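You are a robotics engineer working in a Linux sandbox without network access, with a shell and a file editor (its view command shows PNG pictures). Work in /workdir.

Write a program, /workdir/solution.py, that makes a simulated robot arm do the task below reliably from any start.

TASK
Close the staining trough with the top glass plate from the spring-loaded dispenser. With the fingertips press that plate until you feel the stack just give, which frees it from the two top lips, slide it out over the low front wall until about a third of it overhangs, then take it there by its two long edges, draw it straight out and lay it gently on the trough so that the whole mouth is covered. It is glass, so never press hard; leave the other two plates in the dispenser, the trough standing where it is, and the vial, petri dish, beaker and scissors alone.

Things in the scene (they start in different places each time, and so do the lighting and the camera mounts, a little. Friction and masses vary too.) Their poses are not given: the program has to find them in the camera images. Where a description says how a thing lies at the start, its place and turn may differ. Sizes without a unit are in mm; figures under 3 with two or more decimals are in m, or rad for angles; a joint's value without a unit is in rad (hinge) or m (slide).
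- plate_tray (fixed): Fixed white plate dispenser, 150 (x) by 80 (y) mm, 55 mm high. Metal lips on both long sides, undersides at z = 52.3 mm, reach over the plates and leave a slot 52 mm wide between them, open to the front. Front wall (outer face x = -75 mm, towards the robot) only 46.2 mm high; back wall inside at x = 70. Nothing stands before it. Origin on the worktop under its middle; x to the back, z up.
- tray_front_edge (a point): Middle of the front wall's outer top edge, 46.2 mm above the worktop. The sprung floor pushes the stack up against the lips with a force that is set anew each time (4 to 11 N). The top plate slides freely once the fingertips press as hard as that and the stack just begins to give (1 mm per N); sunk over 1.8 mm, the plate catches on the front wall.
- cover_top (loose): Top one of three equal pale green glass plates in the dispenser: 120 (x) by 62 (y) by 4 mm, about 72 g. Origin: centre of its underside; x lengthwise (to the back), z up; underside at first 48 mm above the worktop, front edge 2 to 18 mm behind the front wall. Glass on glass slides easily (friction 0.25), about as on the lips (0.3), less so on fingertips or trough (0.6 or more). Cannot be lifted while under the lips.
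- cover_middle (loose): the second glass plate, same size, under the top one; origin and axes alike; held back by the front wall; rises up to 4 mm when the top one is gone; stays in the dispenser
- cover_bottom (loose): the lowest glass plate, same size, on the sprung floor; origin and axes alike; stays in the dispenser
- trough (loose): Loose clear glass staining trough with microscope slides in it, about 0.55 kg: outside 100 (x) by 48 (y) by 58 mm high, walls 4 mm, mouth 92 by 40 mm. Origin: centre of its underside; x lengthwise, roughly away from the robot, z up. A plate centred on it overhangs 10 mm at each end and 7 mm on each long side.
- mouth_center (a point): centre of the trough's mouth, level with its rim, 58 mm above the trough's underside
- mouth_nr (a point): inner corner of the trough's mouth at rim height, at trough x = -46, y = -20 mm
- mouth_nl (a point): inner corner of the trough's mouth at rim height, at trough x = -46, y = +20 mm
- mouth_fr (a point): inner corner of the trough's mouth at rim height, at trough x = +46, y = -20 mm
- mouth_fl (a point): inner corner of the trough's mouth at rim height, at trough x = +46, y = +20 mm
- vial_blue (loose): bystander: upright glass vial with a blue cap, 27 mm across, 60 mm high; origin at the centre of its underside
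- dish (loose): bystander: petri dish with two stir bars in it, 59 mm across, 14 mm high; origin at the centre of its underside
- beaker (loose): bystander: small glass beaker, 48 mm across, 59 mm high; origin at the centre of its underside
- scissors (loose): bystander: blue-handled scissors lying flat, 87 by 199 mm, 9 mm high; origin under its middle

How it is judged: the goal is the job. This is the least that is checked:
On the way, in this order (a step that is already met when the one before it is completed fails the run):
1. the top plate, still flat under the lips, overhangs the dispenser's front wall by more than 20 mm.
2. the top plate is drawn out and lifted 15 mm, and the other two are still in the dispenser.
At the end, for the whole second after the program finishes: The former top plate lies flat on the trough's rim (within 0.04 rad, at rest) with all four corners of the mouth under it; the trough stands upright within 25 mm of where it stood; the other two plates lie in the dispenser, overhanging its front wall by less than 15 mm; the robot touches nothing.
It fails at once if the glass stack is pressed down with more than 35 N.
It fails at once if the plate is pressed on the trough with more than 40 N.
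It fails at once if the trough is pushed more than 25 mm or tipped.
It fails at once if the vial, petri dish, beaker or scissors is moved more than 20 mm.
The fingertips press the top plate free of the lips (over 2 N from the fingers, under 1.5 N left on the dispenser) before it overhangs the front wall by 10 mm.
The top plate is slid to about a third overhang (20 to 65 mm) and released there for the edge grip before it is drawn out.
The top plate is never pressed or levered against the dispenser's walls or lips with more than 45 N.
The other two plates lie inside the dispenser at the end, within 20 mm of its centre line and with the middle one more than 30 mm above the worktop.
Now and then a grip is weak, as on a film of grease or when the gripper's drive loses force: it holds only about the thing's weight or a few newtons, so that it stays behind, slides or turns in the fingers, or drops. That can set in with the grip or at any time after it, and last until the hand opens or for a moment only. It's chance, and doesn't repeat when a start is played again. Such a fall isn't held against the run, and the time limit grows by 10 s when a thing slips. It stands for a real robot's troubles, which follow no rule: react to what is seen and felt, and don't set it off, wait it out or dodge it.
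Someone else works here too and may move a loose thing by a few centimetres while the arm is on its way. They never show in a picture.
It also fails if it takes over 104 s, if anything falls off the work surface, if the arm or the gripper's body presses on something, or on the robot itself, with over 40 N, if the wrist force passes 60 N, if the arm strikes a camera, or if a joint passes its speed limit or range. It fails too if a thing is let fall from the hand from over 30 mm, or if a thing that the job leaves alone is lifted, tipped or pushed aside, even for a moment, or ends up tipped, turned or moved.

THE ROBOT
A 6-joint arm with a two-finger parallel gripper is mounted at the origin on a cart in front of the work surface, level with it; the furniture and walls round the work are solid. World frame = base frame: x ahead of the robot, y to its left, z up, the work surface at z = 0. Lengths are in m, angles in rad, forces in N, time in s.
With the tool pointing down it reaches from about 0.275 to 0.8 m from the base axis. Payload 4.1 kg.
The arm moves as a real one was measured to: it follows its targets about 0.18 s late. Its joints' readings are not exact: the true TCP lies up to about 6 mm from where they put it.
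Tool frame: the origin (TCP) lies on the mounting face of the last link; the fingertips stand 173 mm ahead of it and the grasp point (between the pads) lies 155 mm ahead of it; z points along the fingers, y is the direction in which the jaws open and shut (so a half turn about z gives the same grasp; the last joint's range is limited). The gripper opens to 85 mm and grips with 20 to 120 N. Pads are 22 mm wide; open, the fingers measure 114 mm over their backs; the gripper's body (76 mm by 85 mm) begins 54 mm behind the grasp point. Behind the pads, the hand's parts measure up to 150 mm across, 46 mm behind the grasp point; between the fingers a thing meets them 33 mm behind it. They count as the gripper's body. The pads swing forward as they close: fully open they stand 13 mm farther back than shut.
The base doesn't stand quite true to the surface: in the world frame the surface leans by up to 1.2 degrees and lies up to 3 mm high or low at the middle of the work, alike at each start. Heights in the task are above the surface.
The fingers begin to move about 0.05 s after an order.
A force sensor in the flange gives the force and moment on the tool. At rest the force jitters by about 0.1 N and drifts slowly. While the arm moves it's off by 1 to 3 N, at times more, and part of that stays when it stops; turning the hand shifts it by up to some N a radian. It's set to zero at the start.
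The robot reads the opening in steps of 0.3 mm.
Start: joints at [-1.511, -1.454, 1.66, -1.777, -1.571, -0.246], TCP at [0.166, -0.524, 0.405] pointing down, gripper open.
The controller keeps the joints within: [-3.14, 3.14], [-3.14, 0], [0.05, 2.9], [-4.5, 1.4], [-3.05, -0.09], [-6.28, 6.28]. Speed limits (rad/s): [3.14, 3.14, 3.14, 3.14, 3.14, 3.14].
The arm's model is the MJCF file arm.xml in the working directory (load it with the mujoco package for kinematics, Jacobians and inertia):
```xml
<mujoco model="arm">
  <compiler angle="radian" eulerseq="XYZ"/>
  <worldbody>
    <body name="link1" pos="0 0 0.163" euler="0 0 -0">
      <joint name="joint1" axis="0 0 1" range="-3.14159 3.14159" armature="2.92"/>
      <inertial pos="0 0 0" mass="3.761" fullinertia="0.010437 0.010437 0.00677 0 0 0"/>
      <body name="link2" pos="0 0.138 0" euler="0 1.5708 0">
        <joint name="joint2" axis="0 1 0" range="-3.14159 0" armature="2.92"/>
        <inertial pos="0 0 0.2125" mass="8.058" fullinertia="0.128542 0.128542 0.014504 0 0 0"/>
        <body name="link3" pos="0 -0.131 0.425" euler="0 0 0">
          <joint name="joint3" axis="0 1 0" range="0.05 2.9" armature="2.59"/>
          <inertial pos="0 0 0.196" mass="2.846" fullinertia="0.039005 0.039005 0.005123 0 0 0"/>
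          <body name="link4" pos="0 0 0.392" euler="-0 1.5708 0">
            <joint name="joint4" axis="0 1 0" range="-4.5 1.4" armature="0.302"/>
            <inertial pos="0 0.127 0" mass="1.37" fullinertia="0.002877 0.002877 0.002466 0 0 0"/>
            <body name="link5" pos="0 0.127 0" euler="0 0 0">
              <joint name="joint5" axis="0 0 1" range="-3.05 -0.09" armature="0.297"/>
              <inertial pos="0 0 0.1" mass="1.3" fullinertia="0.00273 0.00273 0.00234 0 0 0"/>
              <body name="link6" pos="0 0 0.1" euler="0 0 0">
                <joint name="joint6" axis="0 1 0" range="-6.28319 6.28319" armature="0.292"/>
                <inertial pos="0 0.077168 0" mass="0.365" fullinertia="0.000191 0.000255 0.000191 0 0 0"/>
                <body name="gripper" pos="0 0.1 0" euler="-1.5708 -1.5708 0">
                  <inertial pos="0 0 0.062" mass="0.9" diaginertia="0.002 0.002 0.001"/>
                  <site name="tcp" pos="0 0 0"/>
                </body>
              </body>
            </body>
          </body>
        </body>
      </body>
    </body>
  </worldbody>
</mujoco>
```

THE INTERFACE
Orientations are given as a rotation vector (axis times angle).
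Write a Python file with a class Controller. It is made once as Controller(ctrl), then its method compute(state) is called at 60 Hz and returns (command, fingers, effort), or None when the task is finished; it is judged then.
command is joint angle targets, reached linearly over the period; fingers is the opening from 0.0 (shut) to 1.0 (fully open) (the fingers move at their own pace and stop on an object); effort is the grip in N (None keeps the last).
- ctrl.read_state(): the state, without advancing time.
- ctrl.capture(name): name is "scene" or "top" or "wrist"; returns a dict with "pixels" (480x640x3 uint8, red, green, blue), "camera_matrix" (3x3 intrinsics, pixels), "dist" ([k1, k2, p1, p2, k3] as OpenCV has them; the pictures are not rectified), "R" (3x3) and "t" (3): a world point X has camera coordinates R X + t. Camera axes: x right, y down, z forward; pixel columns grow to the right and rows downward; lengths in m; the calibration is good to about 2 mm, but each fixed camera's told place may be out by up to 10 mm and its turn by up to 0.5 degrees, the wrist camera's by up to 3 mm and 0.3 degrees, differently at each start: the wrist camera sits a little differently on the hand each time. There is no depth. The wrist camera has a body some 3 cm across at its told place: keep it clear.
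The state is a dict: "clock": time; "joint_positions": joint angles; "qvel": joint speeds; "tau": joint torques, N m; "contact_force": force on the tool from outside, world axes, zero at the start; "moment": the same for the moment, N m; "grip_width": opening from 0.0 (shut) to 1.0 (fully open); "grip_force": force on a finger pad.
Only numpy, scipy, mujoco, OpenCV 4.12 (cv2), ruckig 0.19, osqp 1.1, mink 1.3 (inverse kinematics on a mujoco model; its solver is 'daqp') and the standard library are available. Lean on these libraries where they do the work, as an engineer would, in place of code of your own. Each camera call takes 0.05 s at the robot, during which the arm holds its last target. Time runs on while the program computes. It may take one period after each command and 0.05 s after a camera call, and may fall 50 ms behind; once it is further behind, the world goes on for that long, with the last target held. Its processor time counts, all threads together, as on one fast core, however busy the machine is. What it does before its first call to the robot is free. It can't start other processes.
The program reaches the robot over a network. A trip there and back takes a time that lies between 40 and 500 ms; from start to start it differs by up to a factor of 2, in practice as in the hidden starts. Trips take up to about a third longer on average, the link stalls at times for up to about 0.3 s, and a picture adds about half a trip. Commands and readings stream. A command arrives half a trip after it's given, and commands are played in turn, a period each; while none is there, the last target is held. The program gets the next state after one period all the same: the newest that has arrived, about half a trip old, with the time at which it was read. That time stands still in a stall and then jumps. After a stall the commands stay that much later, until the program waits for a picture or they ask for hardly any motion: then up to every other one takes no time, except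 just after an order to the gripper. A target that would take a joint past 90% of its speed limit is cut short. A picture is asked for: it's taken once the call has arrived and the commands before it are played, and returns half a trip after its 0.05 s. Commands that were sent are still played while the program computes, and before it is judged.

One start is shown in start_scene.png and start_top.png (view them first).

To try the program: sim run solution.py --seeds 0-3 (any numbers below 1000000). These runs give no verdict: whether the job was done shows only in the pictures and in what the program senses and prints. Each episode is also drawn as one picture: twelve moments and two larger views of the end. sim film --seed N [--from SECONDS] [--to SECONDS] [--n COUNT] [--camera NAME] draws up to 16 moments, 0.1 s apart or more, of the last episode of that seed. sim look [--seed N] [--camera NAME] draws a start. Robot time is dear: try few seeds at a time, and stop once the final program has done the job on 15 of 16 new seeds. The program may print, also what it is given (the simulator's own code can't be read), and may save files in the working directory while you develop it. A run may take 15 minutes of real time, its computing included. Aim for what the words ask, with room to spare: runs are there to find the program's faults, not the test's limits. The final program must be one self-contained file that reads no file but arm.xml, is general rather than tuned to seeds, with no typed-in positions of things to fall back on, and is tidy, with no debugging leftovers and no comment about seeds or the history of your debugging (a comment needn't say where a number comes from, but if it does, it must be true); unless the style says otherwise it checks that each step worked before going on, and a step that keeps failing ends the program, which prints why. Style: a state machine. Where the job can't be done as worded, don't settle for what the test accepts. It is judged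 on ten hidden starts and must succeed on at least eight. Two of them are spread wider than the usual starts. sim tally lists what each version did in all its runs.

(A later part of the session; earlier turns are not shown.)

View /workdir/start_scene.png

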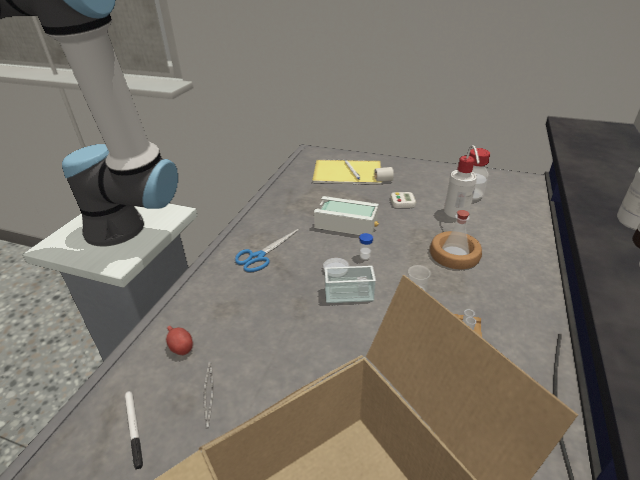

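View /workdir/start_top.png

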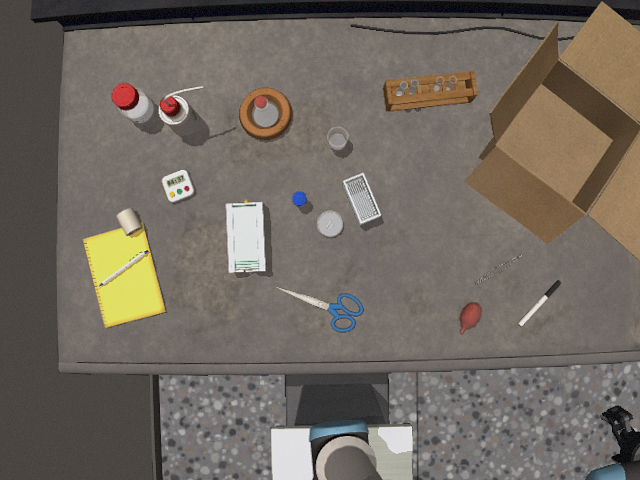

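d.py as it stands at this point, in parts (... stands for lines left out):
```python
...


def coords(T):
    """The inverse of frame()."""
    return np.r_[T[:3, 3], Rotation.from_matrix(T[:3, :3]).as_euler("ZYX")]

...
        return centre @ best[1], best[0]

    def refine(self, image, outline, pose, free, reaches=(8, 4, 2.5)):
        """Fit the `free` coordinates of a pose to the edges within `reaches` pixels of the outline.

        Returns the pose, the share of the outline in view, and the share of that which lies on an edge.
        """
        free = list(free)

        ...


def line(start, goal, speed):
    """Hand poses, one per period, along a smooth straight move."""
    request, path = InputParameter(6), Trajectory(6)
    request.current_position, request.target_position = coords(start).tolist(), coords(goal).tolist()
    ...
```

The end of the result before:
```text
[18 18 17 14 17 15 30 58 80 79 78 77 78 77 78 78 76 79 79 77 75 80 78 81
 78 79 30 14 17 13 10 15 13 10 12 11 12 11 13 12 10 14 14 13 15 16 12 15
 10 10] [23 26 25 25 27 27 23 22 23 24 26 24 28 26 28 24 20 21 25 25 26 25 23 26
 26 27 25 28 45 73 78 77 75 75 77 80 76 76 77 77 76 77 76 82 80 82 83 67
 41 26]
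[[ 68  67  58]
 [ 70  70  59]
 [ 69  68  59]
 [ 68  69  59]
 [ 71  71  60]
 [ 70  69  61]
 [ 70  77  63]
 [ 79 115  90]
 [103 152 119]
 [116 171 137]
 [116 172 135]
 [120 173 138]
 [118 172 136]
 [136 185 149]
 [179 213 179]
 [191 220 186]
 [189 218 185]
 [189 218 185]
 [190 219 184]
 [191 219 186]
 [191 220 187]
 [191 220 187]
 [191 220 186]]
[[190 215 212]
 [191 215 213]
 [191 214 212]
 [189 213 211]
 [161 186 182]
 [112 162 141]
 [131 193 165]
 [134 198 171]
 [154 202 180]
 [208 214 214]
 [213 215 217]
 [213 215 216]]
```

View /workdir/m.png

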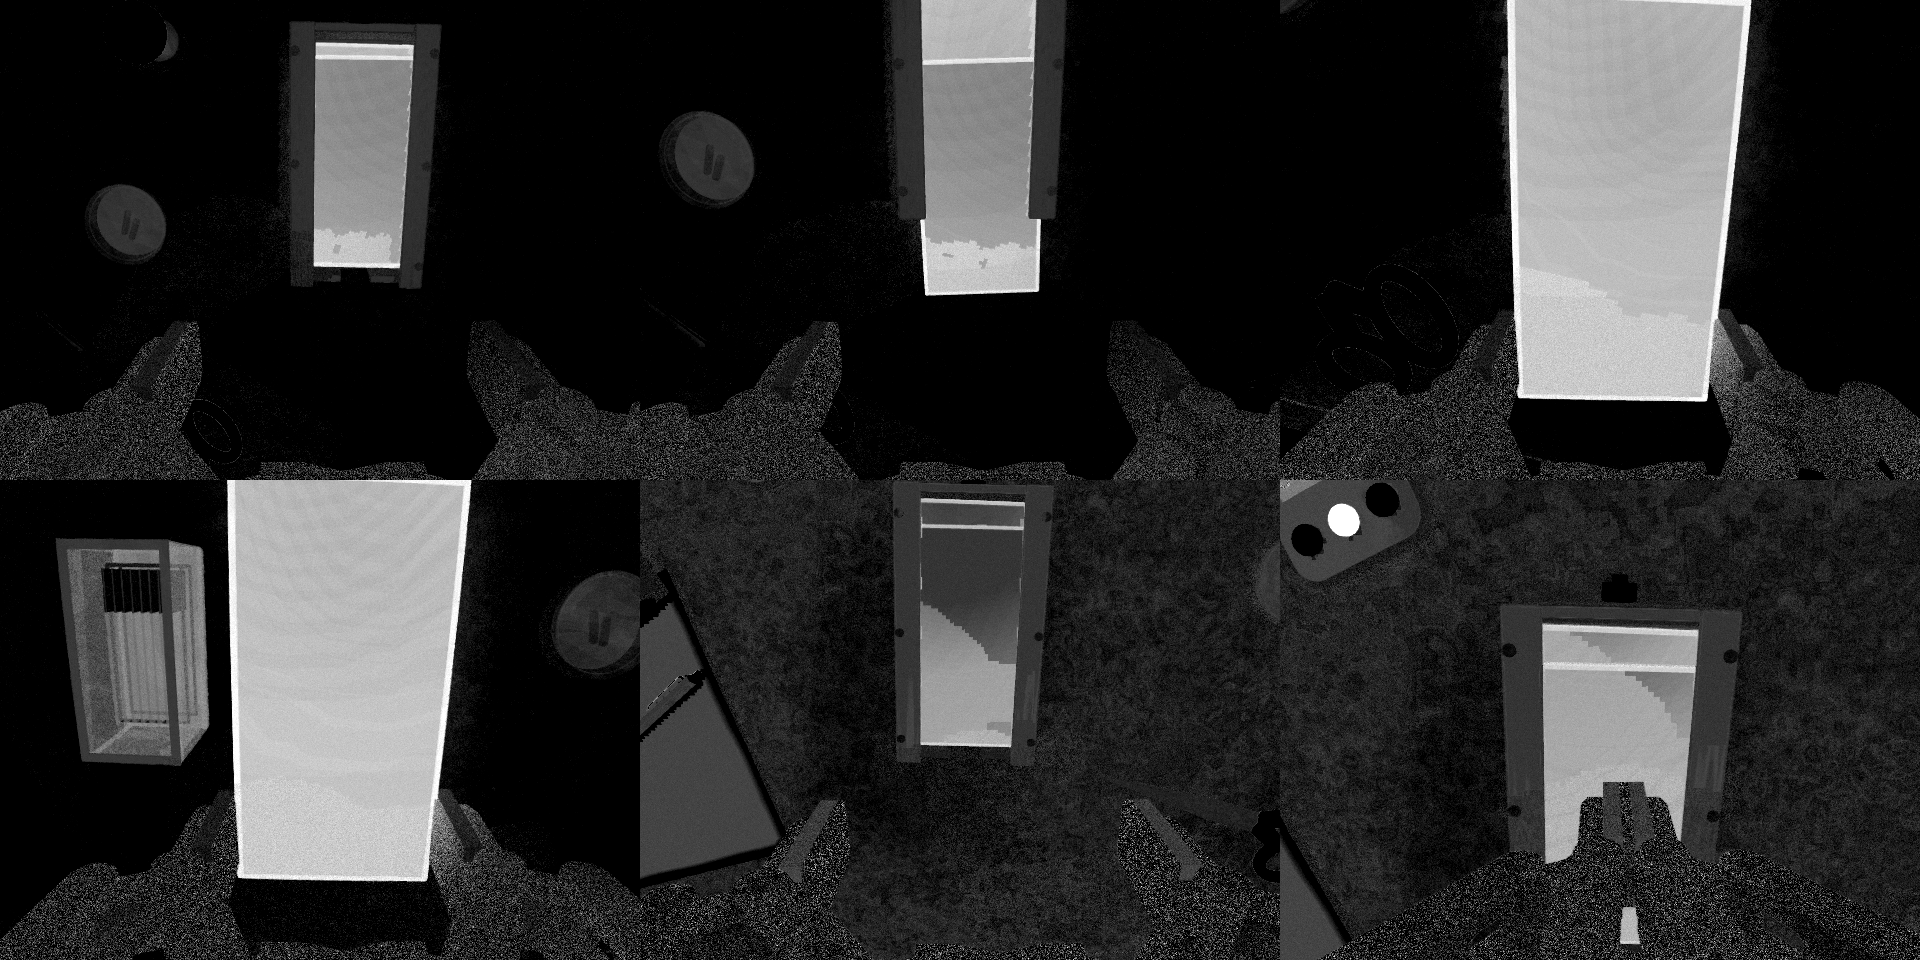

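```bash
cd /workdir; cat > solution.py <<'E'
"""Close the staining trough with the top glass plate from the spring-loaded dispenser (the tray).

The top camera finds tray and trough roughly, the wrist camera fits their edges closely, and
heights are found by touch. Controller is a state machine: each state is a generator that yields
once per period, checks its own result and returns the next state.

    survey > locate_tray > press > slide > check_overhang > grip > draw > carry > aim > lay > verify

A plate that slips is gripped anew: in the tray (check_overhang), or wherever it has come to lie
(put_down, find_plate, locate_plate, pick_up).
"""
from collections import Counter, deque

import cv2
import mink
import mujoco
import numpy as np
from numpy.linalg import inv, norm
from ruckig import InputParameter, Ruckig, Synchronization, Trajectory
from scipy.optimize import least_squares
from scipy.spatial.transform import Rotation

cv2.setNumThreads(1)

PERIOD = 1 / 60
MM = 1e-3

# The things. The frames of tray, trough and plate lie in the middle of their top faces.
TRAY_SIZE, TRAY_HEIGHT, TRAY_FRONT = (0.150, 0.080), 0.055, -0.075
SLOT_WIDTH, LIP_THICKNESS = 0.052, 0.0027
SPRING_RATE = 1 / MM
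TROUGH_SIZE, MOUTH_SIZE, TROUGH_HEIGHT = (0.100, 0.048), (0.092, 0.040), 0.058
PLATE_LENGTH, PLATE_WIDTH, PLATE_THICKNESS = 0.120, 0.062, 0.004

# The robot.
FINGER_LENGTH, FULL_OPENING, PAD_WIDTH = 0.173, 0.085, 0.022
ARM_GIVE = 0.085 * MM  # how far the hand stays above its target per N of pressing
WORK_CENTRE, WORK_REACH = (0.55, 0.0), (0.24, 0.46)  # the area that the top camera searches

# The method.
SINK = 0.8 * MM  # how far the stack is kept pressed down during the slide
OVERHANG = 0.042
WALL_GAP = 0.018  # from the tray's front wall to the middle of the pads
GRIP_DEPTH = 0.011  # from the plate's top face down to the fingertips
GRIP_EFFORT, LIGHT_EFFORT = 25.0, 20.0
CLEAR_OPENING = 0.076
CARRY_HEIGHT = 0.16  # a plate that swings down in the fingers still clears vial, beaker and trough
MAX_TRIES = 5


# ------------------------------------------------------------------ frames

def frame(x=0.0, y=0.0, z=0.0, yaw=0.0, pitch=0.0, roll=0.0):
    """A 4x4 pose, or a stack of them if arrays are given."""
    v = np.stack(np.broadcast_arrays(x, y, z, yaw, pitch, roll), axis=-1).astype(float)
    T = np.zeros(v.shape[:-1] + (4, 4))
    T[..., :3, :3] = Rotation.from_euler("ZYX", v[..., 3:]).as_matrix()
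    T[..., :3, 3], T[..., 3, 3] = v[..., :3], 1.0
    return T


def coords(T):
    """The inverse of frame()."""
    return np.r_[T[:3, 3], Rotation.from_matrix(T[:3, :3]).as_euler("ZYX")]


def level(T, z=None):
    """The pose without its tilt, and at height z if that is given."""
    return frame(T[0, 3], T[1, 3], T[2, 3] if z is None else z, np.arctan2(T[1, 0], T[0, 0]))


def outward(T):
    """The pose, or its half turn, whichever points away from the robot."""
    return T if T[:2, 0] @ T[:2, 3] > 0 else T @ frame(yaw=np.pi)


def tilt(T):
    return np.arccos(np.clip(T[2, 2], -1, 1))


def distance(A, B):
    return norm(A[:2, 3] - B[:2, 3])


def apply(T, points):
    return points @ np.swapaxes(T[..., :3, :3], -1, -2) + T[..., None, :3, 3]


def grid(*axes):
    """All combinations of the values on the axes, one per row."""
    return np.stack(np.meshgrid(*axes, indexing="ij"), axis=-1).reshape(-1, len(axes)).astype(float)


def box(length, width, margin=0.0):
    """The corners of a rectangle about the origin."""
    return grid([-1, 1], [-1, 1], [0]) * [length / 2 + margin, width / 2 + margin, 0]


# ------------------------------------------------------------------ vision

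class Outline:
    """Points along a thing's edges, in the plane z = 0 of its frame, with normals from bright to dark."""

    def __init__(self, segments, spacing=2.5 * MM):
        """Walking along a segment (x0, y0, x1, y1), the bright side is on the left."""
        points, normals = [], []
        for x0, y0, x1, y1 in segments:
            start, span = np.array([x0, y0, 0.0]), np.array([x1 - x0, y1 - y0, 0.0])
            for s in np.linspace(MM, norm(span) - MM, max(3, int(norm(span) / spacing))):
                points.append(start + span * s / norm(span))
                normals.append(np.cross(span, [0, 0, 1]) / norm(span))
        self.points, self.normals = np.array(points), np.array(normals)
        self.radius = norm(self.points, axis=1).max()


def rectangle(length, width):
    """Right, back, left and front side of a bright rectangle."""
    x, y = length / 2, width / 2
    return [(-x, -y, x, -y), (x, -y, x, y), (x, y, -x, y), (-x, y, -x, -y)]


def hole(length, width):
    return [(x1, y1, x0, y0) for x0, y0, x1, y1 in rectangle(length, width)]


TRAY_BOX = Outline(rectangle(*TRAY_SIZE))
TRAY_LIPS = Outline(rectangle(*TRAY_SIZE)[:3] + [(TRAY_FRONT, TRAY_SIZE[1] / 2, TRAY_FRONT, SLOT_WIDTH / 2),
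                                                 (TRAY_FRONT, -SLOT_WIDTH / 2, TRAY_FRONT, -TRAY_SIZE[1] / 2)])
TROUGH_RIM = Outline(rectangle(*TROUGH_SIZE) + hole(*MOUTH_SIZE))
PLATE_EDGES = Outline(rectangle(PLATE_LENGTH, PLATE_WIDTH), spacing=4 * MM)
# The plate's front end, about the middle of its front edge.
PLATE_END = Outline([(0.025, PLATE_WIDTH / 2, 0, PLATE_WIDTH / 2), (0, PLATE_WIDTH / 2, 0, -PLATE_WIDTH / 2),
                     (0, -PLATE_WIDTH / 2, 0.025, -PLATE_WIDTH / 2)], spacing=1.5 * MM)
# Where grey pad meets black rubber, on the side of the open fingers that faces the wrist camera.
PAD_SIDE = frame(x=PAD_WIDTH / 2, pitch=np.pi / 2)
PAD_SEAMS = Outline([(-0.045, 0.0441, -0.020, 0.0441), (-0.020, -0.0441, -0.045, -0.0441)], spacing=MM)


def sample(image, pixels, border=cv2.BORDER_REPLICATE):
    return cv2.remap(image, pixels.astype(np.float32), None, cv2.INTER_LINEAR, borderMode=border)


class Picture:
    """A camera shot, in which outlines are looked for in `grey` (white things) or `green` (plates)."""

    def __init__(self, shot):
        self.rgb = np.asarray(shot["pixels"], np.float32)
        r, g, b = cv2.split(self.rgb)
        self.grey = np.minimum(np.minimum(r, g), b)
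        self.green = cv2.GaussianBlur(np.clip(1000 * (g - np.maximum(r, b)) / (g + 20), 0, 200) + 30, (0, 0), 0.6)
        self.visible = np.ones_like(self.grey)
        self.K, self.dist = np.asarray(shot["camera_matrix"]), np.asarray(shot["dist"])
        self.view = np.eye(4)
        self.view[:3, :3], self.view[:3, 3] = shot["R"], shot["t"]
        self.hand = None  # for the wrist camera, where the hand was

    def project(self, points):
        p = apply(self.view, points)
        xy = p[..., :2] / p[..., 2:]
        r2 = np.minimum(xy[..., :1] ** 2 + xy[..., 1:] ** 2, 1.2)
        k1, k2, _, _, k3 = self.dist
        return xy * (1 + r2 * (k1 + r2 * (k2 + r2 * k3))) * np.diag(self.K)[:2] + self.K[:2, 2]

    def shift_camera(self, error):
        """Allow for the hand showing `error` (in its own frame) away from where it should."""
        self.view = self.view @ self.hand @ frame(*error) @ inv(self.hand)

    def hide(self, pose, corners):
        """Ignore what lies behind a convex body."""
        pixels = np.rint(self.project(apply(pose, corners))).astype(np.int32)
        cv2.fillConvexPoly(self.visible, cv2.convexHull(pixels), 0.0)

    def search(self, image, outline, centre, reach, turn, cell=1.5 * MM):
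        """Slide and turn an outline in the plane of `centre`. Returns the best pose and its score (0 to 1)."""
        r = int(outline.radius / cell) + 2
        half = np.ceil(np.asarray(reach) / cell).astype(int) + r
        xs, ys = np.meshgrid(np.arange(-half[0], half[0] + 1), np.arange(-half[1], half[1] + 1))
        pixels = self.project(apply(centre, np.dstack([xs, ys, 0 * xs]) * cell))
        flat = cv2.GaussianBlur(np.log(sample(image, pixels) + 10), (0, 0), 0.7)
        slope = np.dstack([cv2.Sobel(flat, -1, 1, 0), cv2.Sobel(flat, -1, 0, 1)]) / 8
        slope /= np.sqrt((slope ** 2).sum(axis=2, keepdims=True) + 0.06 ** 2)
        slope *= sample(self.visible, pixels, cv2.BORDER_CONSTANT)[..., None]
        best_score, best = -np.inf, None
        for yaw in np.linspace(-turn, turn, 1 + 2 * int(np.ceil(turn * r / 2))):
            turned = frame(yaw=yaw)
            cols, rows = np.rint(apply(turned, outline.points)[:, :2] / cell + r).astype(int).T
            template = np.zeros((2 * r + 1, 2 * r + 1, 2), np.float32)
            np.add.at(template, (rows, cols), -apply(turned, outline.normals)[:, :2] / len(cols))
            _, score, _, at = cv2.minMaxLoc(cv2.matchTemplate(slope, template, cv2.TM_CCORR))
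            if score > best_score:
                best_score, best = score, frame(*(np.array(at) + r - half) * cell, yaw=yaw)
        return centre @ best, best_score

    def best_of(self, image, outline, poses, gap):
        """The pose at which the image is most clearly brighter `gap` inside the outline than outside."""
        inner, outer = (self.project(apply(poses, outline.points + side * gap * outline.normals)) for side in (-1, 1))
        contrast = np.log((sample(cv2.dilate(image, None), inner) + 10) / (sample(image, outer) + 10))
        score = np.clip(contrast, -0.7, 0.7) * sample(self.visible, outer, cv2.BORDER_CONSTANT)
        return poses[score.sum(axis=1).argmax()]

    def refine(self, image, outline, pose, free, reaches=(8, 4, 2.5)):
        """Fit the `free` coordinates of a pose to the edges within `reaches` pixels of the outline.

        Returns the pose and the share of the outline's visible points that lie on an edge.
        """
        def moved(step):
            full = np.zeros(6)
            full[list(free)] = step
            return pose @ frame(*full * [MM, MM, MM, 0.02, 0.02, 0.02])

        def misses(step):
            return ((self.project(apply(moved(step), outline.points[use])) - edge[use]) * normal[use]).sum(axis=1)

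        for reach in reaches:
            pixels = self.project(apply(pose, outline.points))
            along = self.project(apply(pose, outline.points + MM * np.cross([0, 0, 1], outline.normals))) - pixels
            normal = np.c_[-along[:, 1], along[:, 0]] / norm(along, axis=1, keepdims=True)
            offsets = np.arange(-reach - 1, reach + 1.01, 0.25)
            lines = pixels[:, None] + offsets[:, None] * normal[:, None]
            seen = sample(self.visible, lines, cv2.BORDER_CONSTANT).min(axis=1) > 0.99
            profile = cv2.GaussianBlur(sample(image, lines), (9, 1), 2)
            fall, offsets = profile[:, :-8] - profile[:, 8:], offsets[4:-4]
            peak = offsets[(fall * (1 - 0.5 * (offsets / reach) ** 2)).argmax(axis=1)]
            weight = np.maximum(fall, 0) ** 2 * (np.abs(offsets - peak[:, None]) <= 1.25) + 1e-9
            edge = pixels + normal * np.average(offsets + 0 * weight, axis=1, weights=weight)[:, None]
            use = seen & (fall.max(axis=1) > 8)
            if use.sum() < 12:
                return pose, 0.0
            fit = least_squares(misses, np.zeros(len(free)), loss="soft_l1" if reach > 4 else "cauchy",
                                f_scale=reach / 5, xtol=1e-3, max_nfev=20)
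            pose = moved(fit.x)
        return pose, (np.abs(fit.fun) < 1.2).sum() / seen.sum()

    def clutter(self, poses, points):
        """For each pose, the share of the points that fall on something other than bare worktop."""
        smooth = cv2.GaussianBlur(np.log(self.rgb + 20), (0, 0), 1.0)
        edges = cv2.morphologyEx(smooth, cv2.MORPH_GRADIENT, np.ones((5, 5))).max(axis=2) > 0.2
        busy = edges | (self.rgb.max(axis=2) > 1.5 * np.median(self.rgb))
        return sample(busy.astype(np.float32), self.project(apply(poses, points))).mean(axis=1)


def plate_back_edge(pic, tray):
    """The x in the tray of the top plate's back edge: the first green line across the slot, or None."""
    step = 0.5 * MM
    xs = np.arange(-0.015, 0.074, step)
    points = grid(xs, np.linspace(-0.012, 0.012, 9), [-LIP_THICKNESS]).reshape(len(xs), -1, 3)
    profile = sample(pic.green, pic.project(apply(tray, points))).mean(axis=1)
    line = profile[5:-5] - np.maximum(profile[:-10], np.minimum(profile[10:], profile[:-10] + 30))
    return xs[5 + np.argmax(line > 0.5 * line.max())] + 1.5 * MM if line.max() > 15 else None


def plate_in_hand(pic, last):
    """The plate's pose in the hand, where it may have slid and turned since `last`, or None."""
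    free = range(5)
    plate, support = pic.refine(pic.green, PLATE_EDGES, pic.hand @ last, free)
    if support < 0.9:
        pitch, slide, rise = grid(np.arange(-1.0, 1.9, 0.07), np.arange(-0.02, 0.065, 0.002), [-0.004, 0, 0.004]).T
        pivot = pic.hand @ frame(z=tip_height(PLATE_WIDTH) + GRIP_DEPTH - 0.004, pitch=pitch)
        plate = pic.best_of(pic.green, PLATE_EDGES, pivot @ frame(x=slide, z=rise + 0.002), gap=1.2 * MM)
        plate, support = pic.refine(pic.green, PLATE_EDGES, plate, free)
    return inv(pic.hand) @ plate if support > 0.55 else None


# ------------------------------------------------------------------ arm

class Arm:
    """Kinematics of the hand frame: at the tips of the shut fingers, z up, x towards the wrist camera."""

    TCP = frame(z=FINGER_LENGTH, roll=np.pi)

    def __init__(self, joints):
        model = mujoco.MjModel.from_xml_path("arm.xml")
        self.target, self.reading = mink.Configuration(model), mink.Configuration(model)
        self.target.update(np.asarray(joints))
        self.task = mink.FrameTask("tcp", "site", position_cost=1.0, orientation_cost=1.0)

    def hand(self, joints):
        self.reading.update(np.asarray(joints))
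        return self.reading.get_transform_frame_to_world("tcp", "site").as_matrix() @ inv(self.TCP)

    def joints(self, hand):
        self.task.set_target(mink.SE3.from_matrix(hand @ self.TCP))
        for _ in range(2):
            step = mink.solve_ik(self.target, [self.task], 1.0, "daqp", damping=1e-6, limits=[])
            self.target.integrate_inplace(step, 1.0)
        return self.target.q.copy()


def straight(start, goal, speed):
    """Hand poses, one per period, along a smooth straight move."""
    request, path = InputParameter(6), Trajectory(6)
    request.current_position, request.target_position = coords(start).tolist(), coords(goal).tolist()
    request.max_velocity = [speed] * 3 + [1.0] * 3
    request.max_acceleration = [min(0.8, 4 * speed)] * 3 + [2.5] * 3
    request.max_jerk = [5.0] * 3 + [15.0] * 3
    request.synchronization = Synchronization.Phase
    Ruckig(6).calculate(request, path)
    for t in np.arange(PERIOD, path.duration + PERIOD, PERIOD):
        yield frame(*path.at_time(min(t, path.duration))[0])


def tip_height(opening):
    """How far above the hand frame the fingertips stand: they swing back on a link as they open."""
    link, offset = 0.0575, 0.0055
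    return np.sqrt(link ** 2 - offset ** 2) - np.sqrt(link ** 2 - (opening / 2 - offset) ** 2)


def find_knee(heights, forces):
    """Height and force at which a pressed stack began to give, or None if it has not yet clearly done so."""
    last = heights < heights[-1] + 0.45 * MM
    if last.all() or forces[last].min() < 2.5 or np.ptp(forces[last]) > 1.0:
        return None
    spring_line = forces + SPRING_RATE * heights
    intercept = np.median(spring_line[last])
    height = heights[np.argmax((forces > 2.0) & (spring_line > intercept - 0.3))]
    return height, intercept - SPRING_RATE * height


# ------------------------------------------------------------------ controller

class Controller:
    def __init__(self, ctrl):
        self.ctrl = ctrl
        self.state = ctrl.read_state()
        self.arm = Arm(self.state["joint_positions"])
        self.hand = self.goal = self.arm.hand(self.state["joint_positions"])  # as read, as commanded
        self.home = self.hand
        self.opening, self.effort = FULL_OPENING, GRIP_EFFORT
        self.forces, self.bias = deque(maxlen=20), np.zeros(3)

        self.mount, self.mount_error = None, np.zeros(3)  # the wrist camera as told, and its error
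        self.overview = None  # the first top picture
        self.top_error = None  # takes what the top camera sees to what the wrist camera sees
        self.tray = self.trough = None
        self.trough_confirmed = False  # seen twice running in the same place
        self.plate_back = None  # x of the top plate's back edge in the tray
        self.preload = None  # the force at which the stack gives
        self.plate_slope = 0.0  # the plate's rise along the tray's x, as felt during the slide
        self.gripped_before = False
        self.held = None  # the plate's pose in the hand
        self.plate = None  # the plate's pose when it lies loose
        self.reason = ""
        self.machine = self.run()

    def compute(self, state):
        self.state = state
        self.hand = self.arm.hand(state["joint_positions"])
        self.forces.append(state["contact_force"])
        try:
            next(self.machine)
        except StopIteration:
            return None
        return self.arm.joints(self.goal), self.opening / FULL_OPENING, self.effort

    def run(self):
        tries, step = Counter(), self.survey
        while step is not None:
            tries[step] += 1
            if tries[step] > MAX_TRIES:
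                print(f"Giving up: {step.__name__} was tried {MAX_TRIES} times; {self.reason}.")
                return
            step = yield from step()
        print("Done: the plate covers the trough.")

    def retry(self, step, reason):
        """Say why a state did not work, and go on with `step`."""
        self.reason = reason
        print(f"{self.state['clock']:.1f} s: {reason}; next: {step.__name__}")
        return step

    # -------------------------------------------------------------- senses

    @property
    def force(self):
        """The wrist force since the last settle(), in the hand frame."""
        return self.hand[:3, :3].T @ (np.mean(list(self.forces)[-4:], axis=0) - self.bias)

    @property
    def tip_force(self):
        """What the two shut fingertips press with; unlike the wrist force, motion does not disturb it."""
        return 2 * self.state["grip_force"]

    @property
    def width(self):
        return self.state["grip_width"] * FULL_OPENING

    @property
    def holding(self):
        return abs(self.width - PLATE_WIDTH) < 4 * MM

    @property
    def table_height(self):
        return self.tray[2, 3] - TRAY_HEIGHT

    def look(self):
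        """A wrist picture, taken once the arm has come to rest, with the hand itself hidden."""
        yield from self.wait(0.35)
        pic = Picture(self.ctrl.capture("wrist"))
        self.state = self.ctrl.read_state()
        if self.mount is None:
            self.mount = pic.view @ self.goal
        pic.hand = inv(pic.view) @ self.mount
        pic.shift_camera(self.mount_error)
        return pic

    def hide_hand(self, pic):
        for side in (-1, 1):
            finger = grid([-0.013, 0.013], [side * self.width / 2, side * 0.1], [tip_height(self.width), 0.06])
            pic.hide(pic.hand, finger)
        pic.hide(pic.hand, grid([0.0, 0.014], [-0.06, 0.06], [0.068, 0.08]))

    def look_at_held_plate(self):
        """A wrist picture, from which `held` is renewed: None if the plate is gone."""
        pic = yield from self.look()
        self.hide_hand(pic)
        self.held = plate_in_hand(pic, self.held) if self.holding else None
        return pic

    def held_plate_trouble(self):
        """The state that deals with a plate that was lost or has badly slipped, or None if it sits well."""
        if self.held is None:
            return self.retry(self.find_plate, "the plate has left the fingers")
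        if tilt(self.held) > 0.25 or abs(self.held[0, 3]) > PLATE_LENGTH / 2 - 0.008:
            return self.retry(self.put_down, "the plate has slipped in the fingers")
        return None

    def stray_trough(self, pic, plate):
        """Where the trough is if its rim shows beside a plate that should hide it, else None."""
        pic.hide(plate, box(PLATE_LENGTH, PLATE_WIDTH, margin=2 * MM))
        trough, score = pic.search(pic.grey, TROUGH_RIM, self.trough, (0.06, 0.06), 0.4)
        return trough if score > 0.2 and distance(trough, self.trough) > 0.006 else None

    # -------------------------------------------------------------- motions

    def wait(self, seconds):
        for _ in range(round(seconds / PERIOD)):
            yield

    def wait_for(self, condition, seconds):
        for _ in range(round(seconds / PERIOD)):
            if condition():
                return True
            yield
        return False

    def follow(self, poses, stop=lambda: False):
        """Command the poses in turn. Returns False if `stop` cut that short."""
        for self.goal in poses:
            if stop():
                return False
            yield
        return True

    def move(self, goal, speed=0.35, stop=lambda: False):
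        return (yield from self.follow(straight(self.goal, goal, speed), stop))

    def rise(self, z, speed=0.2):
        if self.goal[2, 3] < z:
            yield from self.move(frame(z=z - self.goal[2, 3]) @ self.goal, speed)

    def settle(self):
        """Wait until the readings show the hand at its target, then zero the wrist force."""
        yield from self.wait_for(lambda: norm((self.hand - self.goal)[:3, 3]) < 0.3 * MM, 2.0)
        yield from self.wait(0.3)
        self.bias = np.mean(self.forces, axis=0)

    def step_down(self, speed, lead):
        """Lower the target, but to at most `lead` below the hand as read: that bounds the force at any delay."""
        ahead = (inv(self.goal) @ self.hand)[2, 3]
        self.goal = self.goal @ frame(z=-np.clip(lead - ahead, 0, speed * PERIOD))

    def touch_down(self, depth, lead):
        """Go down until something is felt and stay there. Returns False if nothing was within `depth`."""
        yield from self.settle()
        start = self.goal
        while norm((self.goal - start)[:3, 3]) < depth:
            if self.force[2] > 2.2 or (inv(self.goal) @ self.hand)[2, 3] > 2 * lead:
                self.goal = self.goal @ frame(z=(inv(self.goal) @ self.hand)[2, 3])
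                return True
            self.step_down(0.005, lead)
            yield
        return False

    def close_on_plate(self):
        """Shut the fingers on the plate's long edges. Returns whether they hold it firmly."""
        self.opening, self.effort = PLATE_WIDTH - 0.012, GRIP_EFFORT
        yield from self.wait_for(lambda: self.state["grip_force"] > GRIP_EFFORT / 2, 2.0)
        yield from self.wait(0.25)
        return self.holding and self.state["grip_force"] > GRIP_EFFORT / 2

    def release(self, opening=CLEAR_OPENING):
        self.opening = opening
        yield from self.wait_for(lambda: self.width > opening - 2 * MM, 2.5)

    # -------------------------------------------------------------- states: out of the tray

    def survey(self):
        """Find tray and trough in the top picture."""
        pic = self.overview = Picture(self.ctrl.capture("top"))
        self.tray, tray_score = pic.search(pic.grey, TRAY_BOX, frame(*WORK_CENTRE, TRAY_HEIGHT), WORK_REACH, 1.3, 3 * MM)
        pic.hide(self.tray, box(*TRAY_SIZE))
        self.trough, trough_score = pic.search(pic.grey, TROUGH_RIM, frame(*WORK_CENTRE, TROUGH_HEIGHT), WORK_REACH,
                                               np.pi / 2, 2 * MM)
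        if tray_score < 0.6 or trough_score < 0.45:
            yield from self.wait(0.5)
            return self.retry(self.survey, "tray or trough is not in the top picture")
        self.trough = outward(self.trough)
        yield from self.move(self.gateway())
        return self.locate_tray

    def gateway(self):
        """A pose between the start and the work, by which the hand keeps near the robot and clear of tall things."""
        bearing = np.arctan2(self.home[1, 3], self.home[0, 3]) / 2
        return frame(yaw=bearing) @ frame(x=0.43, z=self.home[2, 3])

    def locate_tray(self):
        """Calibrate the wrist camera on the fingers, then fit the tray and find the plate's back edge."""
        self.opening = FULL_OPENING
        yield from self.move(self.tray @ frame(x=-0.032, z=0.125))
        pic = yield from self.look()
        dx, dy = grid(*[np.arange(-6, 6.1, 0.5) * MM] * 2).T
        pads = pic.best_of(pic.grey, PAD_SEAMS, pic.hand @ frame(dx, dy) @ PAD_SIDE, gap=0.7 * MM)
        pads, support = pic.refine(pic.grey, PAD_SEAMS, pads, (1, 2), reaches=(4, 2.5))
        if support < 0.7:
            return self.retry(self.locate_tray, "the fingers are not seen clearly")
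        error = (inv(pic.hand) @ pads @ inv(PAD_SIDE))[:3, 3]
        pic.shift_camera(error)
        self.mount_error += error

        self.hide_hand(pic)
        tray, _ = pic.search(pic.grey, TRAY_LIPS, self.tray, (0.04, 0.04), 0.15)
        tray, support = pic.refine(pic.grey, TRAY_LIPS, tray, range(4))
        if support < 0.6:
            return self.retry(self.locate_tray, "the tray is not seen clearly")
        if self.top_error is None:
            self.top_error = frame(*(tray - self.tray)[:2, 3])
            self.trough = self.top_error @ self.trough
        off_centre, self.tray = distance(tray, self.tray), tray
        self.plate_back = plate_back_edge(pic, tray)
        if off_centre > 0.02 or self.plate_back is None:
            return self.retry(self.locate_tray, "the top plate is not seen clearly")
        return self.press

    def press(self):
        """Press the top plate with the shut fingertips until the stack just gives."""
        self.opening = 0.0
        spot = self.tray @ frame(x=self.plate_back - 0.04, z=-LIP_THICKNESS)
        yield from self.move(spot @ frame(z=0.025))
        yield from self.move(spot @ frame(z=0.006), 0.06)
        yield from self.settle()
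        curve, knee = [], None
        while knee is None:
            if max(self.tip_force, self.force[2]) > 16 or self.goal[2, 3] < spot[2, 3] - 0.009:
                yield from self.rise(spot[2, 3] + 0.03)
                return self.retry(self.locate_tray, "the stack does not give")
            if self.tip_force < 1:
                self.step_down(0.005, lead=1.3 * MM)
            else:
                self.step_down(0.0015, lead=0.5 * MM + 1.2 * ARM_GIVE * self.tip_force)
            curve.append((self.hand[2, 3], self.tip_force))
            knee = find_knee(*np.transpose(curve))
            yield
        height, self.preload = knee
        # What the wrist camera had wrong about this height, it has wrong about all others.
        self.mount_error[2] += spot[2, 3] - height
        self.tray = level(self.tray, height + LIP_THICKNESS)
        return self.slide

    def slide(self):
        """Slide the plate out, keeping the stack pressed just free of the lips."""
        start = level(self.goal, 0.0)
        travel = self.plate_back - (TRAY_FRONT - OVERHANG + PLATE_LENGTH)
        surface = self.tray[2, 3] - LIP_THICKNESS
        below = SINK + ARM_GIVE * (self.preload + SINK * SPRING_RATE)
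        path = list(straight(start, start @ frame(x=-travel), 0.02))
        track = []
        for pose in path + path[-1:] * 30:
            # Height and force come from the same reading, so the link's delay can't make this swing.
            felt = self.hand[2, 3] + max((self.tip_force - self.preload) / SPRING_RATE, -0.3 * MM)
            surface += 0.06 * (felt - surface)
            track.append(((inv(self.tray) @ self.hand)[0, 3], felt))
            self.goal = pose @ frame(z=surface - below)
            if norm(self.force) > 22:
                break
            yield
        xs, heights = np.transpose(track)
        moving = xs < xs[0] - 0.004
        if moving.any() and np.ptp(xs[moving]) > 0.02:
            self.plate_slope = np.clip(np.polyfit(xs[moving], heights[moving], 1)[0], -0.02, 0.02)
        yield from self.rise(self.tray[2, 3] + 0.012, 0.06)
        return self.check_overhang

    def check_overhang(self):
        """See how far the plate sticks out of the tray."""
        self.opening = FULL_OPENING
        yield from self.rise(self.tray[2, 3] + 0.01)
        yield from self.move(self.tray @ frame(x=-0.115, z=0.08))
        pic = yield from self.look()
        self.hide_hand(pic)
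        end, _ = pic.search(pic.green, PLATE_END, self.tray @ frame(x=-0.135, z=-LIP_THICKNESS), (0.06, 0.008), 0.15, MM)
        end, support = pic.refine(pic.green, PLATE_END, end, (0, 1, 3))
        overhang = TRAY_FRONT - (inv(self.tray) @ end)[0, 3]
        if support < 0.75 and self.gripped_before:
            return self.retry(self.find_plate, "the plate is no longer in the tray")
        if support < 0.75 or overhang < WALL_GAP + 0.012:
            return self.retry(self.locate_tray, "the plate does not stick out far enough")
        self.plate_back = TRAY_FRONT - overhang + PLATE_LENGTH
        return self.grip

    def grip(self):
        """Take the overhang by its long edges, on the tray's centre line and as near the plate's middle as fits."""
        middle = self.plate_back - PLATE_LENGTH / 2
        x = min(TRAY_FRONT - WALL_GAP, middle)
        top = self.tray @ frame(x=x, z=-LIP_THICKNESS + self.plate_slope * x)
        depth = GRIP_DEPTH + tip_height(PLATE_WIDTH)
        yield from self.move(top @ frame(z=0.005))
        yield from self.move(top @ frame(z=-depth), 0.05)
        yield from self.settle()
        self.gripped_before = True
        if not (yield from self.close_on_plate()):
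            yield from self.release(FULL_OPENING)
            return self.retry(self.check_overhang, "the fingers have no firm hold on the plate")
        self.held = frame(x=middle - x, z=depth)
        return self.draw

    def draw(self):
        """Draw the plate straight out, and see that it is clear of the tray before it is lifted."""
        travel = self.plate_back - TRAY_FRONT + 0.012
        yield from self.move(self.goal @ frame(x=-travel, z=-travel * self.plate_slope), 0.04,
                             stop=lambda: not self.holding or norm(self.force) > 20)
        pic = yield from self.look_at_held_plate()
        if self.held is not None:
            plate = inv(self.tray) @ pic.hand @ self.held
            self.plate_back = (plate @ frame(x=PLATE_LENGTH / 2))[0, 3]
            if self.plate_back < TRAY_FRONT - 0.004:
                return self.held_plate_trouble() or self.carry
            if self.plate_back < TRAY_FRONT + 0.02:
                return self.retry(self.draw, "the plate has slid and is not quite out")
        yield from self.release(FULL_OPENING)
        return self.retry(self.check_overhang, "the plate has stayed behind")

    # -------------------------------------------------------------- states: onto the trough

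    def carry(self):
        """Carry the plate to a place beside the trough, and fit the trough's rim from there."""
        side = np.sign((inv(self.trough) @ self.tray)[1, 3])
        viewpoint = level(self.trough @ frame(x=-0.034, y=side * 0.1), self.table_height + CARRY_HEIGHT - 0.015)
        yield from self.rise(viewpoint[2, 3])
        yield from self.move(viewpoint, 0.3, stop=lambda: not self.holding)
        pic = yield from self.look_at_held_plate()
        if trouble := self.held_plate_trouble():
            return trouble
        pic.hide(pic.hand @ self.held, box(PLATE_LENGTH, PLATE_WIDTH, margin=2 * MM))
        trough, score = pic.search(pic.grey, TROUGH_RIM, self.trough, (0.075, 0.075), 0.6)
        fitted, support = pic.refine(pic.grey, TROUGH_RIM, trough, range(4))
        if score < 0.5 or support < 0.7:
            if score > 0.2:
                self.trough = trough
            return self.retry(self.carry, "the trough is not in full view")
        self.trough_confirmed = np.allclose(fitted, self.trough_seen, atol=0.01) if hasattr(self, "trough_seen") else False
        self.trough = self.trough_seen = fitted
        return self.aim

    def over_trough(self, gap):
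        """The hand pose that holds the plate level and centred, `gap` above the rim."""
        return self.trough @ frame(z=PLATE_THICKNESS + gap) @ inv(self.held)

    def aim(self):
        """Just above the rim, check once more the plate in the fingers, and that the trough is still under it."""
        yield from self.move(self.over_trough(0.025), 0.25, stop=lambda: not self.holding)
        pic = yield from self.look_at_held_plate()
        if trouble := self.held_plate_trouble():
            return trouble
        stray = self.stray_trough(pic, pic.hand @ self.held)
        if stray is not None and not self.trough_confirmed:
            return self.retry(self.carry, "the trough seems to have moved")
        return self.lay

    def lay(self):
        """Lower the plate until the rim is felt, and let go."""
        yield from self.move(self.over_trough(0.015), 0.06)
        yield from self.move(self.over_trough(0.003), 0.03)
        if not (yield from self.touch_down(0.008, lead=0.7 * MM)) and self.state["grip_force"] > GRIP_EFFORT / 2:
            pic = yield from self.look_at_held_plate()
            if self.held is not None and (inv(self.trough) @ pic.hand @ self.held)[2, 3] < PLATE_THICKNESS - 0.003:
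                return self.retry(self.carry, "there is no rim under the plate")
        yield from self.wait(0.2)
        yield from self.release()
        yield from self.move(self.goal @ frame(z=0.025), 0.08)
        return self.verify

    def verify(self):
        """See that the plate lies flat on the rim and covers the mouth."""
        yield from self.move(self.trough @ frame(x=-0.025, z=0.1))
        pic = yield from self.look()
        self.hide_hand(pic)
        plate, _ = pic.search(pic.green, PLATE_EDGES, self.trough @ frame(z=PLATE_THICKNESS), (0.04, 0.04), 0.4, MM)
        plate, support = pic.refine(pic.green, PLATE_EDGES, plate, range(6))
        if support < 0.7:
            return self.retry(self.find_plate, "the plate is not on the trough")
        self.plate = plate
        mouth = apply(inv(plate) @ self.trough, box(*MOUTH_SIZE))
        margin = ([PLATE_LENGTH / 2, PLATE_WIDTH / 2] - np.abs(mouth[:, :2])).min()
        if margin < 0.003 or np.abs(mouth[:, 2] + PLATE_THICKNESS).max() > 0.006:
            return self.retry(self.locate_plate, "the plate lies askew on the trough")
        if self.stray_trough(pic, plate) is not None and not self.trough_confirmed:
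            return self.retry(self.locate_plate, "the trough's rim shows beside the plate")
        return None

    # -------------------------------------------------------------- states: after a slip

    def put_down(self):
        """Lay a plate that has turned or slid in the fingers on the worktop, its low end first."""
        self.effort = LIGHT_EFFORT
        pads = frame(z=tip_height(PLATE_WIDTH) + GRIP_DEPTH - PLATE_THICKNESS / 2)
        ends = apply(inv(pads) @ self.held, grid([-PLATE_LENGTH / 2, PLATE_LENGTH / 2], [0], [-PLATE_THICKNESS / 2]))
        ahead, _, up = ends[ends[:, 2].argmin()]
        reach, slope = np.hypot(ahead, up), np.arctan2(-up, ahead)
        lowest = min(pads[2, 3] + up, tip_height(PLATE_WIDTH))
        side = np.sign(ends[ends[:, 2].argmin(), 0] if abs(ahead) > 0.02 else 1.0)
        if self.goal[2, 3] + lowest > self.table_height + 0.012:
            yield from self.rise(self.table_height + TROUGH_HEIGHT + 0.012 - lowest)
            low_end = self.free_spot() @ frame(x=side * PLATE_LENGTH / 2)
            yield from self.move(level(low_end @ frame(x=-ahead), self.goal[2, 3]), 0.15)
            yield from self.move(level(self.goal, self.table_height + 0.008 - lowest), 0.1)
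            yield from self.touch_down(0.012, lead=1.5 * MM)
        # Swing the hand down about the low end until the fingertips are just above the worktop.
        low_end = self.goal @ frame(x=ahead, z=pads[2, 3] + up)
        slope = slope if side > 0 else np.pi - slope
        for angle in np.arange(slope, np.arcsin(min(1.0, 0.018 / reach)), -0.4 * PERIOD):
            self.goal = low_end @ frame(x=-side * reach * np.cos(angle), z=reach * np.sin(angle) - pads[2, 3])
            yield
        yield from self.wait(0.3)
        yield from self.release()
        self.plate = level(low_end @ frame(x=-side * PLATE_LENGTH / 2), self.table_height + PLATE_THICKNESS)
        return self.locate_plate

    def free_spot(self):
        """The nearest patch of bare worktop with room for the plate and the fingers."""
        dx, dy = grid(*[np.arange(-0.2, 0.201, 0.01)] * 2).T
        spots = level(self.goal, self.table_height) @ frame(dx, dy)
        patch = grid(np.arange(-0.085, 0.086, 0.005), np.arange(-0.06, 0.061, 0.005), [0])
        cost = 20 * self.overview.clutter(inv(self.top_error) @ spots, patch) + np.hypot(dx, dy)
        cost += 10 * (np.abs(spots[:, 0, 3] - WORK_CENTRE[0]) > 0.15)
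        return spots[cost.argmin()]

    def find_plate(self):
        """Get out of the top camera's way and look for the fallen plate."""
        self.opening = FULL_OPENING
        yield from self.rise(self.home[2, 3])
        yield from self.move(self.gateway())
        yield from self.move(self.home)
        pic = Picture(self.ctrl.capture("top"))
        pic.hide(inv(self.top_error) @ self.tray, box(*TRAY_SIZE, margin=0.004))
        plate, score = pic.search(pic.grey + pic.green, PLATE_EDGES, frame(*WORK_CENTRE, 0.02),
                                  np.add(WORK_REACH, 0.04), np.pi / 2, 3 * MM)
        if score < 0.5:
            return self.retry(self.find_plate, "the plate is not in the top picture")
        self.plate = outward(self.top_error @ plate)
        yield from self.move(self.gateway())
        return self.locate_plate

    def locate_plate(self):
        """Fit the loose plate from above, at whatever height and slant it lies."""
        self.opening = FULL_OPENING
        yield from self.rise(self.table_height + 0.1)
        yield from self.move(level(self.plate, self.table_height + 0.16) @ frame(x=-0.02))
        pic = yield from self.look()
        self.hide_hand(pic)
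        found = [pic.search(pic.green, PLATE_EDGES, level(self.plate, self.table_height + z), (0.06, 0.06), 0.5, 2 * MM)
                 for z in np.arange(PLATE_THICKNESS, 0.07, 0.012)]
        plate = max(found, key=lambda match: match[1])[0]
        dz, pitch, roll = grid(np.arange(-0.012, 0.013, 0.004), *[np.arange(-0.5, 0.51, 0.05)] * 2).T
        plate = pic.best_of(pic.green, PLATE_EDGES, plate @ frame(z=dz, pitch=pitch, roll=roll), gap=1.5 * MM)
        plate, support = pic.refine(pic.green, PLATE_EDGES, plate, range(6), reaches=(16, 8, 4, 2.5))
        if support < 0.7 or distance(plate, self.tray) < 0.05:
            return self.retry(self.find_plate, "the plate is not where it was expected")
        self.plate = outward(plate if tilt(plate) > 0.05 else level(plate))
        # Grip near the middle, where there is room for the fingertips.
        stations = np.arange(-0.035, 0.036, 0.005)
        tips = grid(np.arange(-0.014, 0.015, 0.002), [-0.046, -0.042, -0.038, 0.038, 0.042, 0.046], [0])
        cost = pic.clutter(self.plate @ frame(x=stations), tips) + 3 * np.abs(stations + 0.005)
        self.held = frame(x=-stations[cost.argmin()])
        return self.pick_up

    def pick_up(self):
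        """Take the loose plate by its long edges, with the fingertips just clear of what it lies on."""
        self.opening = CLEAR_OPENING
        top = self.plate @ inv(self.held)
        swing = tip_height(CLEAR_OPENING) - tip_height(PLATE_WIDTH - 0.002)
        yield from self.move(top @ frame(z=0.05), 0.2)
        yield from self.move(top @ frame(z=0.005 - tip_height(CLEAR_OPENING)), 0.06)
        if (yield from self.touch_down(0.013, lead=1.3 * MM)):
            yield from self.move(self.goal @ frame(z=swing + 0.3 * MM), 0.02)
        yield from self.wait(0.3)
        if not (yield from self.close_on_plate()):
            yield from self.release()
            return self.retry(self.locate_plate, "the fingers have no firm hold on the plate")
        self.held = inv(self.goal) @ self.plate
        yield from self.move(frame(z=0.02) @ self.goal, 0.05)
        yield from self.look_at_held_plate()
        if self.held is None:
            yield from self.release()
            return self.retry(self.locate_plate, "the plate has stayed behind")
        return self.held_plate_trouble() or self.carry
E
cat >> dev/wrap.py <<'E'
    def run(s):
        for n in 'survey locate_tray press slide check_overhang grip draw carry aim lay verify put_down find_plate locate_plate pick_up'.split():
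            def mk(n, f):
                def g():
                    i = len(s._log)
                    r = yield from f()
                    L = np.array(s._log[i:]) if len(s._log) > i else np.zeros((1, 20))
                    x = {'survey': lambda: (show(s.tray)[[0,1,3]], show(s.trough)[[0,1,3]]), 'locate_tray': lambda: (show(s.tray)[:4], s.mount_error*1e3, s.plate_back), 'press': lambda: (round(s.preload,2), s.mount_error[2]*1e3),
                         'slide': lambda: (s.plate_slope, 'sink', np.percentile(2*L[:-25,-1]-s.preload,[0,50,100])), 'check_overhang': lambda: (TRAY_FRONT+.12-s.plate_back,), 'carry': lambda: (show(s.trough)[:4], show(s.held)),
                         'draw': lambda: (show(s.held), np.abs(L[:,7:10]).max(0)), 'aim': lambda: (show(s.held),), 'lay': lambda: (L[:,9].max(), 'gap', (L[:,6].min()-s.over_trough(0)[2,3])*1e3), 'verify': lambda: (show(inv(s.trough)@s.plate),),
                         'locate_plate': lambda: (show(s.plate), show(s.held)[0]), 'pick_up': lambda: (show(s.held), L[:,9].max()), 'put_down': lambda: (show(s.plate), np.abs(L[:,7:10]).max(0)), 'find_plate': lambda: (show(s.plate),)}
                    try: v = x.get(n, tuple)()
                    except Exception: v = ()
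                    print('%5.1f %s' % (s.state['clock'], n), *[round(float(a), 4) if isinstance(a, float) else a for a in v], '|', *_notes); _notes.clear()
                    return r
                g.__name__ = n
                return g
            setattr(s, n, mk(n, getattr(s, n)))
        yield from super().run()
_notes = []
def _w(name):
    f = getattr(Picture, name)
    def g(*a, **k):
        r = f(*a, **k); _notes.append('%s%.2f' % (name[0], r[1])); return r
    setattr(Picture, name, g)
_w('search'); _w('refine')
E
cat solution.py dev/wrap.py > d.py; sim run d.py --seeds 1,2,6
```

```text
seed 1: ran (41.87 s, 0.78 s of it while the program computed)
  peaks (forces smoothed over 0.04 s; joint_speed as a share of its limit): {'wrist_N': 9.11, 'joint_speed': 0.34}
  printed:
      2.4 survey [622.  -57.   14.9] [556.   320.   -11.74] | s0.96 s0.76
      5.0 locate_tray [630.05 -73.2   57.55  15.28] [-1.31  2.55  0.  ] 0.059 | r1.00 s0.92 r0.98
     11.9 press 7.82 -0.2117 |
     16.0 slide 0.004 sink [0.44 0.56 0.93] |
     17.9 check_overhang 0.0422 | s0.99 r1.00
     21.3 grip |
     24.9 draw [36.34 -0.42 17.88 -0.51  0.21 -0.  ] [5.61 1.07 2.03] | r1.00
     28.5 carry [565.92 307.52  57.41  -9.97] [36.34 -0.44 17.82 -0.5   0.21  0.  ] | r1.00 s0.92 r0.97
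     30.6 aim [36.34 -0.44 17.8  -0.5   0.23  0.  ] | r1.00 s0.07
     38.3 lay 6.9555 gap -1.317 |
     40.2 verify [ 0.02  0.57  3.59  0.01 -0.65 -0.29] | s0.99 r1.00 s0.18
    Done: the plate covers the trough.
    LOG data/run_11336.pkl
seed 2: ran (36.76 s, 0.69 s of it while the program computed)
  peaks (forces smoothed over 0.04 s; joint_speed as a share of its limit): {'wrist_N': 9.61, 'joint_speed': 0.29}
  printed:
      2.1 survey [592.  195.  -14.9] [ 552.   -218.    -23.48] | s0.95 s0.89
      4.8 locate_tray [587.83 187.28  52.77 -14.42] [-2.19  0.09  0.  ] 0.063 | r1.00 s0.96 r1.00
     10.1 press 8.38 -0.9437 |
     14.3 slide 0.0114 sink [0.32 0.46 0.8 ] |
     15.9 check_overhang 0.041 | s0.99 r1.00
     19.0 grip |
     22.4 draw [37.35 -0.45 18.04 -0.33 -0.25  0.  ] [5.79 0.93 2.31] | r1.00
     25.9 carry [ 545.16 -223.61   65.09  -24.13] [37.38 -0.4  17.92 -0.36 -0.15  0.  ] | r1.00 s0.62 r0.86
     27.6 aim [37.36 -0.43 17.99 -0.35 -0.23  0.  ] | r1.00 s0.15
     33.6 lay 8.1373 gap -1.0742 |
     35.2 verify [ 0.21  0.45  4.34  0.01 -0.64 -1.2 ] | s0.98 r1.00 s0.18
    Done: the plate covers the trough.
    LOG data/run_92947.pkl
seed 6: ran (67.06 s, 2.09 s of it while the program computed)
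  peaks (forces smoothed over 0.04 s; joint_speed as a share of its limit): {'wrist_N': 6.73, 'joint_speed': 0.3}
  printed:
      2.7 survey [574.   249.    -3.72] [542.   -72.     7.83] | s0.94 s0.77
      5.8 locate_tray [577.82 252.42  53.87  -4.5 ] [ 0.   -0.54  0.  ] 0.0555 | r1.00 s0.94 r1.00
     12.6 press 5.93 0.8818 |
     16.5 slide 0.0077 sink [0.31 0.54 0.66] |
     18.3 check_overhang 0.0417 | s0.99 r1.00
     21.8 grip |
    25.4 s: the plate has slid and is not quite out; next: draw
     25.4 draw [52.43 -0.03 18.13  0.05  0.11 -0.  ] [3.76 0.92 1.85] | r0.74 r0.76
     27.2 draw [42.82 -0.04 18.12  0.05  0.   -0.  ] [1.08 0.69 1.84] | r0.82 r0.77
    30.8 s: the plate has left the fingers; next: find_plate
     30.8 carry | r0.78 r0.00
     36.7 find_plate [523.82  27.42  20.     9.47   0.     0.  ] | s0.90
     39.2 locate_plate [523.86  25.04  16.11   7.47  -7.25  -0.97] 5.0 | s0.86 s0.96 s0.85 s0.74 s0.65 s0.53 r1.00
     51.7 pick_up [ 4.52  0.03 15.86 -0.01 -0.    0.  ] 7.9367 | r1.00
     54.4 carry [543.08 -71.57  63.82   8.35] [ 4.65  0.04 15.98 -0.02  0.05  0.  ] | r1.00 s0.87 r1.00
     56.5 aim [ 4.62  0.03 15.91 -0.01  0.01  0.  ] | r1.00 s0.07
     63.5 lay 7.462 gap -0.9122 |
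     65.3 verify [-0.06  0.59  4.06 -0.01 -0.21 -0.33] | s0.98 r1.00 s0.10
    Done: the plate covers the trough.
    LOG data/run_43040.pkl
seed 1 drawn, picture: /workdir/pics/film_7_1.png
seed 2 drawn, picture: /workdir/pics/film_7_2.png
seed 6 drawn, picture: /workdir/pics/film_7_6.png
3 run
```

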